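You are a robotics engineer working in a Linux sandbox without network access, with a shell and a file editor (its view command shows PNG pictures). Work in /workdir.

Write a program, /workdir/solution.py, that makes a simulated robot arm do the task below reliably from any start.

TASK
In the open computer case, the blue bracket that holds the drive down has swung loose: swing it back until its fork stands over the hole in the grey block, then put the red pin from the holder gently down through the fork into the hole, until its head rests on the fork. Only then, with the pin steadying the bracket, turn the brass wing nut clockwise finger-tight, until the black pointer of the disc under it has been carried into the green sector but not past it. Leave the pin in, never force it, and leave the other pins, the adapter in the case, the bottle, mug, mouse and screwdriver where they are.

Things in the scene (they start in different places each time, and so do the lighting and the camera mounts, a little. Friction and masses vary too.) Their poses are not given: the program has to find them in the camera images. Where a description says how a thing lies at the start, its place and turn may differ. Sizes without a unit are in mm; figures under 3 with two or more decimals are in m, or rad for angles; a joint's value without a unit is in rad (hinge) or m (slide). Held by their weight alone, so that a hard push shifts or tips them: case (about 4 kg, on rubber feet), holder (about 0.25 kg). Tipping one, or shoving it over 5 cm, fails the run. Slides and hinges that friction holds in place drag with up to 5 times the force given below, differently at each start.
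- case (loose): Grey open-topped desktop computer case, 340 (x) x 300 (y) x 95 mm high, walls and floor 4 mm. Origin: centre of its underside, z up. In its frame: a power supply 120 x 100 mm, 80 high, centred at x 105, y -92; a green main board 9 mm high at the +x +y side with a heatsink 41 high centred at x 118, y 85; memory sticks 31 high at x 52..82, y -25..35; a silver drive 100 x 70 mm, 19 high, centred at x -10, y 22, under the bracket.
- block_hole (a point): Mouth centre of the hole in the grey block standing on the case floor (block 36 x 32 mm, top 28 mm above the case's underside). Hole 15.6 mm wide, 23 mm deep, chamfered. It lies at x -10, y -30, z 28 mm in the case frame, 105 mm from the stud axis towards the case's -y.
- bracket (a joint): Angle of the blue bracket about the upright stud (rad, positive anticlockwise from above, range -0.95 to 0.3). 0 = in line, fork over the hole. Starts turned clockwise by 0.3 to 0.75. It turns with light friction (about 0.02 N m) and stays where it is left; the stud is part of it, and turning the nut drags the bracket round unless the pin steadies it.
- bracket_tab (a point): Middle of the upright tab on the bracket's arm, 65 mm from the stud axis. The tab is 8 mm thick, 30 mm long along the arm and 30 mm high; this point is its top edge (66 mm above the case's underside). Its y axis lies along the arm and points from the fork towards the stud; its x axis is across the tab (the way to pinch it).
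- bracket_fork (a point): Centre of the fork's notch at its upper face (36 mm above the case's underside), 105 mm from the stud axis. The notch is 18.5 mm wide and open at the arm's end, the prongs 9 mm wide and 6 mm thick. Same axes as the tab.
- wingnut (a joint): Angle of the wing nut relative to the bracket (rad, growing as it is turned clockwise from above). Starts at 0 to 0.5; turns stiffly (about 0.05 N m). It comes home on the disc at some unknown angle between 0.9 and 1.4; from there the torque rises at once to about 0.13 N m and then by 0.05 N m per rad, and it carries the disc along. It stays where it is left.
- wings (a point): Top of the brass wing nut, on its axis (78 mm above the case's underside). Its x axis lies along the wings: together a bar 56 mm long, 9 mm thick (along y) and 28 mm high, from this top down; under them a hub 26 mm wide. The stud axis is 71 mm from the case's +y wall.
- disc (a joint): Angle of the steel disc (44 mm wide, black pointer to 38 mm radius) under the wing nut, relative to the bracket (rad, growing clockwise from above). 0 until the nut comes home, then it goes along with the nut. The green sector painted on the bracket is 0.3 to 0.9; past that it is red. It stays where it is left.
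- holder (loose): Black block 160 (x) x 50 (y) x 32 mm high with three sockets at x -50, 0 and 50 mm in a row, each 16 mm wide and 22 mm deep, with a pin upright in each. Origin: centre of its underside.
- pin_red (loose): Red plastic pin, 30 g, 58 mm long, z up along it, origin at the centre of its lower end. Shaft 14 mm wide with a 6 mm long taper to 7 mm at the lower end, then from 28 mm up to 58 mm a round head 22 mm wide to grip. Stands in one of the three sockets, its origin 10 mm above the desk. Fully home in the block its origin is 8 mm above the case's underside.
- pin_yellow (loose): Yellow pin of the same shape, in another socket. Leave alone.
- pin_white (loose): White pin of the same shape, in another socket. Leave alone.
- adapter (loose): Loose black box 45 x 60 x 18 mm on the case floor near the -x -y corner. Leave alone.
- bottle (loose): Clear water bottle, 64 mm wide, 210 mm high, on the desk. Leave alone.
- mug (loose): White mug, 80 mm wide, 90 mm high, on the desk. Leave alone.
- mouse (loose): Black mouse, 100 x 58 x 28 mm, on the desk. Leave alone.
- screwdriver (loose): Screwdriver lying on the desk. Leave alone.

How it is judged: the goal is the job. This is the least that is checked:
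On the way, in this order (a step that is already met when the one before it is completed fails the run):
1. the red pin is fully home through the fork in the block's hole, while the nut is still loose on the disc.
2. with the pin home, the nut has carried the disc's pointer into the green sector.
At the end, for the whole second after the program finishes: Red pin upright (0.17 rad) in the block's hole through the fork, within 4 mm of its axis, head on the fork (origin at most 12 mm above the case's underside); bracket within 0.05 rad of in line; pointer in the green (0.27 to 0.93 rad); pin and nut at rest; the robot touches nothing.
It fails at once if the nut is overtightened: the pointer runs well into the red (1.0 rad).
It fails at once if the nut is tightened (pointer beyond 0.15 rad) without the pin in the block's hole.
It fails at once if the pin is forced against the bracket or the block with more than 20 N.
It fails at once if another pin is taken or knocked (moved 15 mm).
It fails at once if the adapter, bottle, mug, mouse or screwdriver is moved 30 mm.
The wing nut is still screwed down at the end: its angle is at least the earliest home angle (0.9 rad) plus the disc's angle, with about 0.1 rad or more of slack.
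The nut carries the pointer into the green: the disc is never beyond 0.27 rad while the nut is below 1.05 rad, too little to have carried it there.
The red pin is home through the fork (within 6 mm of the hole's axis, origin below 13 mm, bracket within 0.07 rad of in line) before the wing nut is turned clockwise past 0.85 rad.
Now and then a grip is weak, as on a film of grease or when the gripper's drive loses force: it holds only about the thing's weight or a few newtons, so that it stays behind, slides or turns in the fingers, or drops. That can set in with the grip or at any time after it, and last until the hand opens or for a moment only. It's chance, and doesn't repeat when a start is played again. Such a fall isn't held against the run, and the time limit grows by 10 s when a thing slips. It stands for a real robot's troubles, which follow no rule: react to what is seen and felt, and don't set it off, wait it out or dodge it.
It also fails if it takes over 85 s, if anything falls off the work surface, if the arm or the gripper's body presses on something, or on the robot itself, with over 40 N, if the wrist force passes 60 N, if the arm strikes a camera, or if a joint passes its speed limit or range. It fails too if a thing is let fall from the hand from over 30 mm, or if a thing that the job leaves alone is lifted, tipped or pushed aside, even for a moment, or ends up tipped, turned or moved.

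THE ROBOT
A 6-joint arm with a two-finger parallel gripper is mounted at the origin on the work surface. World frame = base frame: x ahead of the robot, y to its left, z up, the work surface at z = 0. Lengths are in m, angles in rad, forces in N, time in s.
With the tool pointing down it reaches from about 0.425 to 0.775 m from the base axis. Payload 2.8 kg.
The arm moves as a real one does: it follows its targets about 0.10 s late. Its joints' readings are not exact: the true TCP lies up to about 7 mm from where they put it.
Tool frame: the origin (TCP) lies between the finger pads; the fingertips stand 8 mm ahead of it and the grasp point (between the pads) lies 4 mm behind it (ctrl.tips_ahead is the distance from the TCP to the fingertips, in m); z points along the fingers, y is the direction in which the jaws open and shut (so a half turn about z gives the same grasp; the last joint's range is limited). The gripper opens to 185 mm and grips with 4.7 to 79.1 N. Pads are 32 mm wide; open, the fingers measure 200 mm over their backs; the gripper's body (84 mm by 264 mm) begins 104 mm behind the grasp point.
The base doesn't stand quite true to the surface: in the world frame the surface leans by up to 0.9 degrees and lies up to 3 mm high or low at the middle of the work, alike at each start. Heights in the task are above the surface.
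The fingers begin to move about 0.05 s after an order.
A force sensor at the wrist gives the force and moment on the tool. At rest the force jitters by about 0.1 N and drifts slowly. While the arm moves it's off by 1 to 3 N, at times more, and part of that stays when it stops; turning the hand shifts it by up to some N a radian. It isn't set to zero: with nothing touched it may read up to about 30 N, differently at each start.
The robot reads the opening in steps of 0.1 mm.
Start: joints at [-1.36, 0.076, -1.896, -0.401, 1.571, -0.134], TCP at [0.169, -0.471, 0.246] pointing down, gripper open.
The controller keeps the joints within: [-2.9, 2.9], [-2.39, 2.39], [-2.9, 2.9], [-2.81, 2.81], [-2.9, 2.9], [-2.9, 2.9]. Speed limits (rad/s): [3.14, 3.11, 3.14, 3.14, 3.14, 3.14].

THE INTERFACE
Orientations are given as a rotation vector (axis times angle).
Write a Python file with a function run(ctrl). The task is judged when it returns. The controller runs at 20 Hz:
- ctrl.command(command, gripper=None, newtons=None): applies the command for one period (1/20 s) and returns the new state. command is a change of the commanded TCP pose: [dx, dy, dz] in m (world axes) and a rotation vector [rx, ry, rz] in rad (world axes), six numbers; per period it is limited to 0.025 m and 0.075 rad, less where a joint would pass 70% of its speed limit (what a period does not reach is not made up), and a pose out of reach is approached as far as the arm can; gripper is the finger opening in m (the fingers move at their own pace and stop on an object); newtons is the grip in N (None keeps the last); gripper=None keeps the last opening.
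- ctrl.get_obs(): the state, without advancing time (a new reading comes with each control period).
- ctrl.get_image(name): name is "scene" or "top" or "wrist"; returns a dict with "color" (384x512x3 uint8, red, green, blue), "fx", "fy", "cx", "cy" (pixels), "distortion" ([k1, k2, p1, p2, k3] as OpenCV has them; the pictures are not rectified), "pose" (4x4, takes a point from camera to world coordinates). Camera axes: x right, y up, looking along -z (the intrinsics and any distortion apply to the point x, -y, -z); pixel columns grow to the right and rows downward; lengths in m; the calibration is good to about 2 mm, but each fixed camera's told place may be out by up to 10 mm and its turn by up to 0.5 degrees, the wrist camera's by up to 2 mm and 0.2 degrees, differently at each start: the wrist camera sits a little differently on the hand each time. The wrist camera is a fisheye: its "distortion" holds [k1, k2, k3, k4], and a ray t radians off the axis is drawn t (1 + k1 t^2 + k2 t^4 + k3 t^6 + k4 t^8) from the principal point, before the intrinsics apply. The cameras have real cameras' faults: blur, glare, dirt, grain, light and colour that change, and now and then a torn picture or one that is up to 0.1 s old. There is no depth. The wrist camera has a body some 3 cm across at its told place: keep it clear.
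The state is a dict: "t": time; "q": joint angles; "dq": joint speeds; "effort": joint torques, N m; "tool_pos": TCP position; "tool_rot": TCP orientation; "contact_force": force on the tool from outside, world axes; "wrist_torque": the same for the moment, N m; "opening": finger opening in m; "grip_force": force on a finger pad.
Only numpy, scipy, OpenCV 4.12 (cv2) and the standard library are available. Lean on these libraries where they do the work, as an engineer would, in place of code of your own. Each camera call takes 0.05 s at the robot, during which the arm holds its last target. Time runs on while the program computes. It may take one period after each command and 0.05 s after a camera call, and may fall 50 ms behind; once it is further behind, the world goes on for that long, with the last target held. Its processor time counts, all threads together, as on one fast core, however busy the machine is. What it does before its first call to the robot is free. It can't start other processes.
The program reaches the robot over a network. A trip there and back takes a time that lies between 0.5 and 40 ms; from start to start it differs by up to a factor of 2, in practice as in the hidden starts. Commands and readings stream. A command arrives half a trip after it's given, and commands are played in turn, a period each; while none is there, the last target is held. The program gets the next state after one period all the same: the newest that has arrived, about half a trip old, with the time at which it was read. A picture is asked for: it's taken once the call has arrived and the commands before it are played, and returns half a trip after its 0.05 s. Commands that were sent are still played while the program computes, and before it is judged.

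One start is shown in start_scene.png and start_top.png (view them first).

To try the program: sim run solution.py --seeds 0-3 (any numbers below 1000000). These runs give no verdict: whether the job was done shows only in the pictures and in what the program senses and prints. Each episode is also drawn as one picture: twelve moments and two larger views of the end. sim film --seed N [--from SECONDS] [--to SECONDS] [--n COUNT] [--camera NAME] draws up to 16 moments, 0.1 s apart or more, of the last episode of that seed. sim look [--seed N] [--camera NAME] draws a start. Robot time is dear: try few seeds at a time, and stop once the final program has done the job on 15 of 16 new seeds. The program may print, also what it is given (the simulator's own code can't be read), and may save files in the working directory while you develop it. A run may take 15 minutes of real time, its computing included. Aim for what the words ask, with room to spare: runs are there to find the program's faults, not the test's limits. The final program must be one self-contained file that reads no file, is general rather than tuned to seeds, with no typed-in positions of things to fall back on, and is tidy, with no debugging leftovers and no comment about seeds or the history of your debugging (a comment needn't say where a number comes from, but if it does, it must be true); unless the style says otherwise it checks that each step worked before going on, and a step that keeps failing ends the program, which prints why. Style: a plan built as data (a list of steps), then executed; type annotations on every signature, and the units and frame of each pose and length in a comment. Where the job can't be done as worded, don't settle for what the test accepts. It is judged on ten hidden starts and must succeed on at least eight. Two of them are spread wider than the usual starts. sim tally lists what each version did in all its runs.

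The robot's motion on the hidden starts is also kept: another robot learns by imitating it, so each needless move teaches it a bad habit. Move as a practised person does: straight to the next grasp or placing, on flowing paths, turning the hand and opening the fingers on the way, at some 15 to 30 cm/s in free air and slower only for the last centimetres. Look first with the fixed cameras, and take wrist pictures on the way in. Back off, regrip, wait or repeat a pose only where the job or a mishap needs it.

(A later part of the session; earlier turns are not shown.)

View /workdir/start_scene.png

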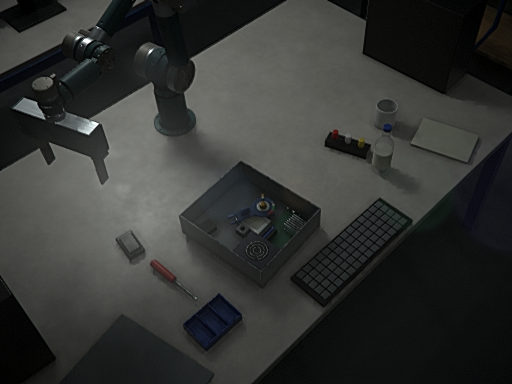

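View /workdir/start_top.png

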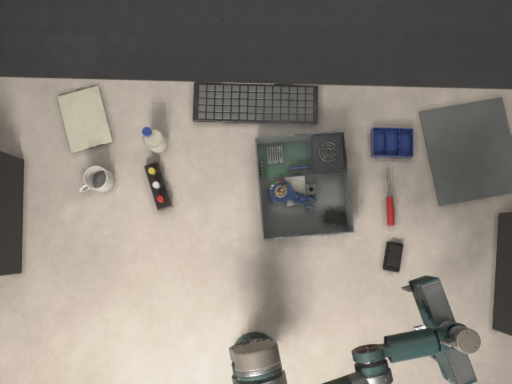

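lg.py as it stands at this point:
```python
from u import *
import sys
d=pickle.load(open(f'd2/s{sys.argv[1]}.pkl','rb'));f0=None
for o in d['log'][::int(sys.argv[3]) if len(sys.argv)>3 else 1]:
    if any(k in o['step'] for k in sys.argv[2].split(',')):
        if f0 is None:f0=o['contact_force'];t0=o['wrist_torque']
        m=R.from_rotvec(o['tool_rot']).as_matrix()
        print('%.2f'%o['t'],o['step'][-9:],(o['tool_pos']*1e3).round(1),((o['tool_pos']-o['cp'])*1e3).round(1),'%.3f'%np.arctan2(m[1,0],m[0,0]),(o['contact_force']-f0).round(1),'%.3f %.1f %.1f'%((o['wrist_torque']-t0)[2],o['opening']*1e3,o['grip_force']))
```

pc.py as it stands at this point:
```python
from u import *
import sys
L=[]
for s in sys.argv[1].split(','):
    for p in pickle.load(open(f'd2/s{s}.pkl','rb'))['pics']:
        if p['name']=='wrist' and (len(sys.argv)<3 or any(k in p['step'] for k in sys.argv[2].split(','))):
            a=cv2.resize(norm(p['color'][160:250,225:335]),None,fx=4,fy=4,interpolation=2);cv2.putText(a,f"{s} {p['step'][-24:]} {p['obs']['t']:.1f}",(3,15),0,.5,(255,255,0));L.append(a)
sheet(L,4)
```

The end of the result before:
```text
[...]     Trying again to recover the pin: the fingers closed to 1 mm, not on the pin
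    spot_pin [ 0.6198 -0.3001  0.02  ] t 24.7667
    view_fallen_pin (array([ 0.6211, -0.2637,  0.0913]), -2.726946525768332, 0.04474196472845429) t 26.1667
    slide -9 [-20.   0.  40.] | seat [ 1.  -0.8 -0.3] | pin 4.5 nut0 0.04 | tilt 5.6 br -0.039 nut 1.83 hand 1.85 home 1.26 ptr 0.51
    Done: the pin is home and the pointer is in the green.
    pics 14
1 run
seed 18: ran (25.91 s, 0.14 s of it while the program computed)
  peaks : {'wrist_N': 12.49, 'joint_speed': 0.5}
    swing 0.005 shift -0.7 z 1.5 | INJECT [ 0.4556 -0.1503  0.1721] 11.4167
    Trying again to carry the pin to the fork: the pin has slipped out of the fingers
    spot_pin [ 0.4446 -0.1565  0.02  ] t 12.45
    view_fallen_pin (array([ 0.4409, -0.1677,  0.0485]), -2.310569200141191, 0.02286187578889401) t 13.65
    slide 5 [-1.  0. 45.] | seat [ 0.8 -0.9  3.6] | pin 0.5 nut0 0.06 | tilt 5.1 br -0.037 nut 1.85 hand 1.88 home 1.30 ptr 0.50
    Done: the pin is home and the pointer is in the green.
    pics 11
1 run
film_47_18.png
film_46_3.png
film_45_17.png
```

```bash
cd /workdir; python3 lg.py 17 carry,recover | sed -n '1,75p' | awk 'NR%2'; python3 lg.py 17 insert,leave | sed -n '20,75p' | awk 'NR%3==0';  python3 lg.py 17 nut 3; echo; python3 lg.py 3 shelf 2 | sed -n '22,62p'; sim film --seed 3 --from 19 --to 25 --n 12 --camera wrist
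```

```bash
cd /workdir; cp pics/$(ls -t pics | head -1) b.png; python3 pc.py 3,18 recover,carry,leave
```

View /workdir/b.png

View /workdir/a.png

```text
8.74 carry_pin [373.5 241.4  52.5] [ 0.  -0.5 -1. ] 0.278 [0. 0. 0.] 0.000 21.5 20.0
8.84 carry_pin [373.6 241.5  53.2] [ 0.1 -0.5 -4.5] 0.279 [0.7 0.4 0.1] 0.029 23.8 0.0
8.94 carry_pin [371.2 240.4  55.4] [-2.3 -1.6 -8.3] 0.278 [-0.6 -0.3 -0.8] 0.031 24.4 0.0
9.04 carry_pin [371.2 240.4  61.8] [-2.3 -1.6 -7.9] 0.278 [ 0.9 -0.7  0.2] 0.026 24.4 0.0
9.14 carry_pin [372.7 241.1  69.4] [-0.8 -0.9 -7.8] 0.278 [ 0.3 -0.1  0.5] 0.013 24.4 0.0
9.24 carry_pin [372.2 240.9  76.2] [ -1.3  -1.1 -14.7] 0.278 [ 0.5  0.1 -0.7] 0.006 24.4 0.0
9.34 carry_pin [371.2 240.4  87.5] [ -2.3  -1.6 -24.2] 0.273 [ 0.5  0.1 -1.6] 0.016 24.4 0.0
9.44 carry_pin [371.  240.3 106.7] [ -3.5   0.7 -31.8] 0.258 [-0.  -0.8 -1.3] 0.002 24.4 0.0
9.54 carry_pin [372.  239.7 133. ] [ -7.5  11.5 -28.3] 0.229 [-1.1  0.9  0.1] 0.015 16.9 0.0
9.64 carry_pin [377.8 232.1 159.2] [ -7.5  17.4 -11.7] 0.185 [-0.   0.7  2.1] 0.035 2.9 0.0
9.74 carry_pin [384.5 219.6 173.2] [-4.  12.2 -0.4] 0.142 [0.7 0.5 1.9] 0.023 0.5 0.0
9.84 cover_pin [387.3 210.4 175.4] [-1.2  3.   1.8] 0.115 [ 1.  -1.4  1.2] -0.003 0.5 0.0
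9.94 cover_pin [387.4 207.9 174.6] [-1.1  0.5  1. ] 0.109 [-0.   0.4  0.3] -0.002 8.1 0.0
10.04 /take_pin [387.4 207.6 174.5] [ 0.1 -2.5  2.7] 0.107 [-0.3  0.8  0.7] 0.005 25.3 0.0
10.14 /take_pin [387.2 208.3 173.3] [ 2.  -6.6  4.8] 0.103 [-0.1 -0.2 -0.2] 0.018 40.7 0.0
10.24 /take_pin [388.2 213.4 172.1] [ 6.5 -9.8 10.4] 0.103 [ 0.9 -0.   1.2] -0.006 43.6 0.0
10.34 /take_pin [385.4 221.5 166.1] [  8.5 -13.   17.1] 0.122 [-0.2 -0.4  1.6] -0.013 43.9 0.0
10.44 /take_pin [380.7 232.3 154.5] [ 6.6 -8.5 18.8] 0.186 [-0.3  0.5  0.3] 0.014 44.0 0.0
10.54 /take_pin [376.3 239.4 139.7] [ 2.7 -2.7 12. ] 0.241 [-0.2  0.6 -0.3] 0.033 44.0 0.0
10.64 /take_pin [374.  241.2 129.3] [ 0.5 -0.9  3.1] 0.262 [-0.2  0.1 -1.1] 0.011 44.0 0.0
10.74 /take_pin [373.9 241.3 126.5] [ 0.3 -0.8  0.3] 0.266 [ 0.1  0.2 -0.5] 0.023 44.0 0.0
10.92 right_pin [374.5 241.6 127.1] [ 1.  -0.5  4.3] 0.268 [ 0.2 -0.3 -0.1] 0.026 44.0 0.0
11.02 right_pin [375.6 242.1 126.2] [ 2.1  0.  14. ] 0.268 [0.6 0.3 1.8] 0.027 44.0 0.0
11.12 right_pin [376.1 242.3 117.7] [ 2.7  0.3 23. ] 0.268 [ 0.6 -0.   1.1] 0.026 44.0 0.0
11.22 right_pin [376.1 242.3 101.6] [ 2.7  0.3 24.1] 0.268 [0.5 0.5 1. ] 0.018 44.0 0.0
11.32 right_pin [374.2 241.4  82.1] [ 0.8 -0.5 14.8] 0.268 [ 0.1 -0.4 -1.2] 0.025 44.0 0.0
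11.42 right_pin [372.9 240.9  68.9] [-0.5 -1.1  7.7] 0.268 [ 0.2 -0.7 -1.3] 0.034 44.0 0.0
11.52 right_pin [373.6 241.1  62.8] [ 0.2 -0.8  7.5] 0.268 [-0.1  0.1  0.2] 0.006 44.0 0.0
11.62 right_pin [374.2 241.5  57.7] [ 0.9 -0.5  6.1] 0.268 [-0.1 -0.4  0.1] 0.043 44.0 0.0
11.72 right_pin [373.5 241.1  52.9] [ 0.1 -0.8  1.3] 0.269 [ 0.2 -0.3 -0.5] 0.027 44.0 0.0
11.82 right_pin [373.4 241.3  52.2] [-0.  -0.6  0.6] 0.269 [ 0.8 -0.3  0.5] 0.026 36.4 0.0
11.92 right_pin [373.5 241.5  52.3] [ 0.1 -0.4  0.7] 0.270 [ 0.5 -0.1  0.2] 0.027 21.5 20.0
12.02 carry_pin [373.5 241.5  52.3] [ 0.1 -0.4 -0.8] 0.270 [ 0.5 -0.3  0.3] 0.024 21.5 20.0
12.12 carry_pin [373.4 241.5  52.8] [ 0.  -0.5 -4.5] 0.270 [ 1.1 -0.2  0.1] 0.014 21.6 14.9
12.22 carry_pin [371.  240.4  54.8] [-2.4 -1.6 -8.5] 0.270 [-0.4 -0.5 -1. ] 0.005 21.8 4.8
12.32 carry_pin [371.  240.4  61.2] [-2.4 -1.6 -8.1] 0.270 [ 0.1  0.1 -0.5] 0.006 21.8 4.7
12.42 carry_pin [372.5 241.1  68.9] [-0.9 -0.9 -7.9] 0.270 [ 0.  -0.4 -0.1] 0.000 21.8 4.7
12.52 carry_pin [372.1 240.9  75.7] [ -1.3  -1.1 -14.7] 0.270 [-0.1 -0.1 -1. ] 0.034 21.8 4.7
16.20 nsert_pin [ 577.8 -229.7   69.6] [ 0.1 -0.5  3. ] -1.637 [-0.3  0.2  0.2] 0.002 21.8 4.7
16.35 nsert_pin [ 577.8 -229.7   66.7] [ 0.1 -0.5  2.9] -1.637 [0.1 0.4 0.3] -0.015 21.8 4.7
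16.50 nsert_pin [ 577.8 -229.7   63.9] [ 0.1 -0.5  2.9] -1.637 [ 0.  -0.3  0.1] 0.000 21.8 4.7
16.65 nsert_pin [ 577.8 -229.7   61. ] [ 0.1 -0.5  2.6] -1.637 [ 0.  -0.2  0.4] 0.010 21.8 4.7
16.80 nsert_pin [ 577.7 -229.6   58.5] [ 0.  -0.5  2.1] -1.637 [-0.2 -0.   0.5] -0.006 21.8 4.7
16.95 nsert_pin [ 577.7 -229.7   56.8] [ 0.1 -0.5  1.8] -1.637 [0.1 0.1 0.4] -0.012 21.8 4.7
17.10 nsert_pin [ 577.8 -229.7   55.5] [ 0.1 -0.5  1.8] -1.637 [-0.4  0.1  0.2] 0.010 21.8 4.7
17.25 nsert_pin [ 577.9 -229.7   54.3] [ 0.2 -0.6  1.9] -1.637 [-0.4 -0.2  1.1] 0.009 21.8 4.7
17.40 nsert_pin [ 577.9 -229.7   53. ] [ 0.2 -0.6  2. ] -1.637 [-0.2  0.   0.9] 0.007 21.8 4.7
17.55 nsert_pin [ 577.9 -229.7   51.6] [ 0.2 -0.6  1.9] -1.637 [-0.1  0.3  1.1] -0.008 21.8 4.7
17.70 nsert_pin [ 577.8 -229.7   50.2] [ 0.1 -0.5  1.8] -1.637 [-0.3  0.4  1.2] 0.001 21.8 4.7
17.85 leave_pin [ 577.7 -229.6   49. ] [ 0.  -0.5 -1.2] -1.637 [-0.6  0.   0.4] 0.006 21.8 4.7
18.00 leave_pin [ 577.7 -229.6   49. ] [ 0.  -0.5 -2.1] -1.637 [-0.1 -0.2  1. ] -0.003 37.5 0.0
18.15 leave_pin [ 576.  -228.7   50.5] [-1.7  0.4 -9.1] -1.637 [ 0.5 -0.3 -0.3] 0.007 43.8 0.0
18.30 leave_pin [ 575.6 -228.5   60.2] [-2.1 -0.  -9.6] -1.637 [-0.5  0.1  0.7] -0.002 44.0 0.0
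18.45 leave_pin [ 576.1 -228.8   73.8] [ -2.   -6.  -16.5] -1.614 [ 0.3 -0.9 -0.1] 0.034 44.0 0.0
18.60 leave_pin [ 577.1 -223.8   94.8] [ -1.7 -11.8  -8.6] -1.463 [-0.3 -0.1  1.6] 0.093 44.0 0.0
18.75 leave_pin [ 578.9 -213.   107.7] [ -0.8 -13.4  -1.9] -1.271 [-1.7 -0.3  1.2] 0.260 44.0 0.0
19.88 grip_nut [ 585.6 -126.1  108.3] [ 0.6 -2.1 10. ] -0.316 [0. 0. 0.] 0.000 44.0 0.0
20.02 grip_nut [ 587.  -125.7   99.9] [ 1.9 -1.9 18.3] -0.221 [-0.1  0.3  0.1] 0.003 44.0 0.0
20.18 grip_nut [ 585.8 -125.    82.4] [ 0.6 -1.3 11.1] -0.090 [ 0.5 -0.5 -0.9] 0.082 44.0 0.0
20.32 grip_nut [ 585.9 -124.8   72. ] [ 0.7 -1.2  7.4] -0.073 [ 0.6 -0.4 -0.1] 0.081 44.0 0.0
20.48 grip_nut [ 585.1 -124.3   65.7] [-0.1 -0.7  1.1] -0.072 [ 0.1 -0.4 -0.5] 0.072 42.6 0.0
20.62 grip_nut [ 585.4 -124.3   65.8] [ 0.2 -0.6  1.2] -0.071 [ 0.3 -0.3  0.2] 0.062 19.1 0.0
20.77 grip_nut [ 585.5 -124.    65.8] [ 0.3 -0.3  1.2] -0.071 [-1.5  0.7  1.5] -0.029 8.8 30.0
20.93 turn_nut [ 585.5 -124.    65.8] [ 0.3 -0.3  1.2] -0.076 [-1.3  0.3  1.7] 0.193 8.8 30.0
21.07 turn_nut [ 585.4 -124.1   65.8] [ 0.3 -0.4  1.2] -0.139 [-1.  -0.5  1.3] 0.219 8.8 30.0
21.23 turn_nut [ 585.4 -124.1   65.8] [ 0.3 -0.4  1.2] -0.250 [-1.7 -1.9  1. ] 0.174 8.8 30.0
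21.38 turn_nut [ 585.4 -124.2   65.8] [ 0.2 -0.6  1.2] -0.370 [-2.1 -1.4  1.1] 0.127 8.8 30.0
21.52 turn_nut [ 585.4 -124.3   65.8] [ 0.2 -0.6  1.2] -0.490 [-2.2 -1.2  1.8] 0.062 8.8 30.0
21.68 turn_nut [ 585.3 -124.4   65.8] [ 0.1 -0.7  1.2] -0.610 [-2.1 -1.3  1.4] 0.019 8.8 30.0
21.82 turn_nut [ 585.3 -124.5   65.8] [ 0.1 -0.8  1.2] -0.730 [-3.2 -1.2  2.2] -0.059 8.8 30.0
21.98 turn_nut [ 585.2 -124.6   65.7] [ 0.1 -0.9  1.2] -0.850 [-4.4 -0.9  2.5] -0.110 8.8 30.0
22.12 turn_nut [ 585.2 -124.7   65.7] [ 0.  -1.   1.2] -0.970 [-6.2 -0.1  4. ] -0.214 8.8 30.0
22.27 turn_nut [ 585.1 -124.7   65.7] [-0.1 -1.   1.1] -1.090 [-5.9 -0.3  6.7] -0.269 8.8 30.0
22.43 turn_nut [ 585.1 -124.8   65.7] [-0.1 -1.1  1.1] -1.210 [-7.8  0.1  7.7] -0.359 8.8 30.1
22.57 turn_nut [ 585.  -124.8   65.7] [-0.2 -1.1  1.1] -1.330 [-9.8  0.5  9.6] -0.446 9.0 30.1
22.73 turn_nut [ 584.9 -124.8   65.6] [-0.3 -1.2  1.1] -1.450 [-10.4   0.9  12. ] -0.475 9.0 30.1
22.88 turn_nut [ 584.9 -124.8   65.6] [-0.3 -1.2  1. ] -1.570 [-13.4   1.   13. ] -0.488 9.0 30.1
23.02 turn_nut [ 584.8 -124.8   65.6] [-0.4 -1.2  1. ] -1.690 [-13.3   1.8  16.5] -0.585 9.0 30.1
23.18 turn_nut [ 584.8 -124.8   65.5] [-0.4 -1.2  1. ] -1.809 [-16.2   2.3  18.2] -0.654 9.0 30.2
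23.32 turn_nut [ 584.7 -124.8   65.5] [-0.5 -1.2  0.9] -1.912 [-16.8   2.5  20.9] -0.692 9.0 30.2
23.48 turn_nut [ 584.7 -124.8   65.5] [-0.5 -1.1  0.9] -1.967 [-17.6   3.   21.8] -0.734 9.0 30.2

18.29 _on_shelf [460.1  88.2 178.7] [-14.7  29.6   3.4] -1.275 [0.3 1.7 1.5] -0.016 21.6 20.0
18.39 _on_shelf [473.8  63.9 180.8] [-15.2  29.5   5.5] -1.293 [-0.7  0.   0.1] -0.022 21.6 20.0
18.49 _on_shelf [487.1  39.5 179.6] [-16.   29.2   4.3] -1.313 [0.5 0.4 0. ] -0.018 21.6 20.0
18.59 _on_shelf [501.2  15.2 179.2] [-16.1  29.2   3.9] -1.334 [ 0.6  0.6 -0.1] -0.017 21.6 20.0
18.69 _on_shelf [515.4  -9.  179.3] [-16.   29.2   4. ] -1.357 [-0.6  0.4 -0.9] -0.024 21.6 20.0
18.79 _on_shelf [529.6 -33.1 179.4] [-16.   29.2   4. ] -1.380 [ 0.4  0.3 -0.3] -0.013 21.6 20.0
18.89 _on_shelf [543.7 -57.2 179.4] [-15.9  29.3   4.1] -1.404 [ 0.5  0.2 -0.5] -0.015 21.6 20.0
18.99 _on_shelf [557.9 -81.3 179.5] [-15.9  29.3   4.2] -1.427 [ 0.4  0.4 -0.7] 0.004 21.6 20.0
19.09 _on_shelf [ 572.1 -105.5  179.6] [-15.8  29.4   4.3] -1.450 [-0.  -0.3 -1. ] -0.008 21.6 20.0
19.19 _on_shelf [ 586.3 -129.6  179.7] [-15.8  29.4   4.3] -1.472 [-0.1 -0.3 -0.4] -0.008 21.6 20.0
19.29 _on_shelf [ 600.5 -153.7  179.7] [-15.7  29.5   4.4] -1.491 [ 0.7 -0.1 -0.7] -0.023 21.6 20.0
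19.39 _on_shelf [ 614.7 -177.8  179.8] [-15.5  29.3   7.6] -1.508 [ 0.3 -0.4 -0.7] -0.012 21.6 20.0
19.49 _on_shelf [ 629.5 -202.   178.3] [-11.8  24.2  19.1] -1.522 [ 1.1 -0.8  0.9] -0.019 21.6 20.0
19.59 _on_shelf [ 641.4 -222.3  167.9] [-5.5 13.4 28.9] -1.533 [ 0.8 -1.4  1.1] -0.013 21.6 20.0
19.69 _on_shelf [ 646.8 -233.4  147.2] [-1.5  4.7 24.7] -1.540 [ 0.6 -0.7 -0.7] 0.004 21.6 20.0
19.79 _on_shelf [ 649.9 -237.4  130.6] [ 1.5  0.8 17.7] -1.542 [ 1.3 -1.3 -1.1] -0.015 21.6 20.0
19.89 _on_shelf [ 650.4 -237.8  119.6] [ 2.   0.5 12.8] -1.542 [ 0.5 -0.3 -0.8] -0.009 21.6 20.0
19.99 _on_shelf [ 650.2 -237.6  112.4] [1.8 0.6 8.8] -1.541 [ 0.4  0.1 -0.6] 0.002 21.6 20.0
20.09 _on_shelf [ 649.5 -237.9  107.5] [1.1 0.4 4.1] -1.541 [ 0.3 -0.4 -1.3] -0.008 21.6 20.0
20.19 _on_shelf [ 649.  -238.2  105.5] [ 0.6 -0.   3.2] -1.541 [ 0.2 -0.4 -0.5] -0.015 21.6 20.0
20.29 _on_shelf [ 649.3 -238.7  105. ] [ 0.9 -0.5  4.7] -1.541 [ 0.1 -0.2 -0.2] 0.009 21.6 20.0
20.39 _on_shelf [ 649.  -238.8  102.6] [ 0.6 -0.6  4.3] -1.541 [ 0.1 -0.4 -0.5] -0.020 21.6 20.0
20.49 _on_shelf [ 648.6 -238.7   99.7] [ 0.2 -0.5  3.4] -1.541 [ 0.4 -0.3 -0.4] -0.025 21.6 20.0
20.59 _on_shelf [ 648.5 -238.7   97.4] [ 0.1 -0.5  3.1] -1.541 [ 0.6 -0.1 -0.5] -0.013 21.6 20.0
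20.69 _on_shelf [ 648.5 -238.7   95.4] [ 0.1 -0.5  3.1] -1.541 [ 0.  -0.4 -0.4] -0.006 21.6 20.0
20.79 _on_shelf [ 648.5 -238.7   93.4] [ 0.1 -0.5  3.1] -1.541 [ 0.4 -0.4 -0.8] -0.001 21.6 20.0
20.89 _on_shelf [ 649.6 -239.2   92.9] [ 1.2 -1.  -0. ] -1.541 [-1.1  1.1  9.3] -0.010 21.6 20.0
20.99 _on_shelf [ 649.7 -239.3   92.9] [ 1.3 -1.  -0. ] -1.541 [-0.6  1.3  9.5] -0.005 21.6 20.0
21.09 _on_shelf [ 649.5 -239.2   92.7] [ 1.1 -1.  -0.3] -1.541 [ 0.6 -0.2  0.1] -0.001 22.9 0.0
21.19 _on_shelf [ 648.7 -238.8   91.9] [ 0.3 -0.6 -1.9] -1.541 [0.5 0.1 0.1] -0.010 28.3 0.0
21.29 _on_shelf [ 647.5 -238.2   91.3] [-0.9 -0.  -9.5] -1.541 [ 0.5 -0.5 -0.3] -0.010 28.9 0.0
21.39 _on_shelf [ 645.5 -237.3   94.6] [ -2.9   1.  -11.4] -1.541 [-0.4  0.2 -1.3] -0.011 28.9 0.0
21.49 _on_shelf [ 647.5 -238.2  104. ] [-0.9  0.  -2.3] -1.541 [0.9 0.4 1.2] -0.002 29.1 0.0
21.59 _on_shelf [ 648.7 -239.   107.8] [ 0.3 -0.8  1.5] -1.541 [ 0.2  0.3 -0.1] -0.017 29.1 0.0
21.69 _on_shelf [ 648.6 -242.   108.6] [ 0.2 -3.8  2.3] -1.544 [ 0.6 -0.9  0.5] -0.006 29.1 0.0
21.79 _on_shelf [ 648.5 -242.4  108.4] [ 0.1 -4.2  2. ] -1.545 [ 0.5 -0.4  0.1] 0.000 29.1 0.0
21.89 _on_shelf [ 648.3 -241.8  107.8] [-0.1 -3.5  1.5] -1.544 [ 0.3 -0.4 -0.1] -0.006 29.1 0.2
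21.99 _on_shelf [ 648.5 -241.6  108.2] [ 0.1 -3.4  1.8] -1.544 [ 0.3 -0.1 -0.9] -0.000 29.1 0.1
22.09 _on_shelf [ 648.8 -241.6  110.1] [ 0.4 -3.4  3.8] -1.544 [ 0.3 -0.5 -0.7] -0.002 29.1 0.0
22.19 _on_shelf [ 649.5 -241.7  112.3] [ 1.1 -3.5  6. ] -1.545 [ 0.4 -0.2  0.2] 0.017 29.1 0.0
22.29 _on_shelf [ 649.5 -241.5  112.5] [ 1.1 -3.3  6.1] -1.545 [ 0.4 -0.1  0.1] 0.030 29.1 0.0
picture: /workdir/pics/part_1_3.png
```

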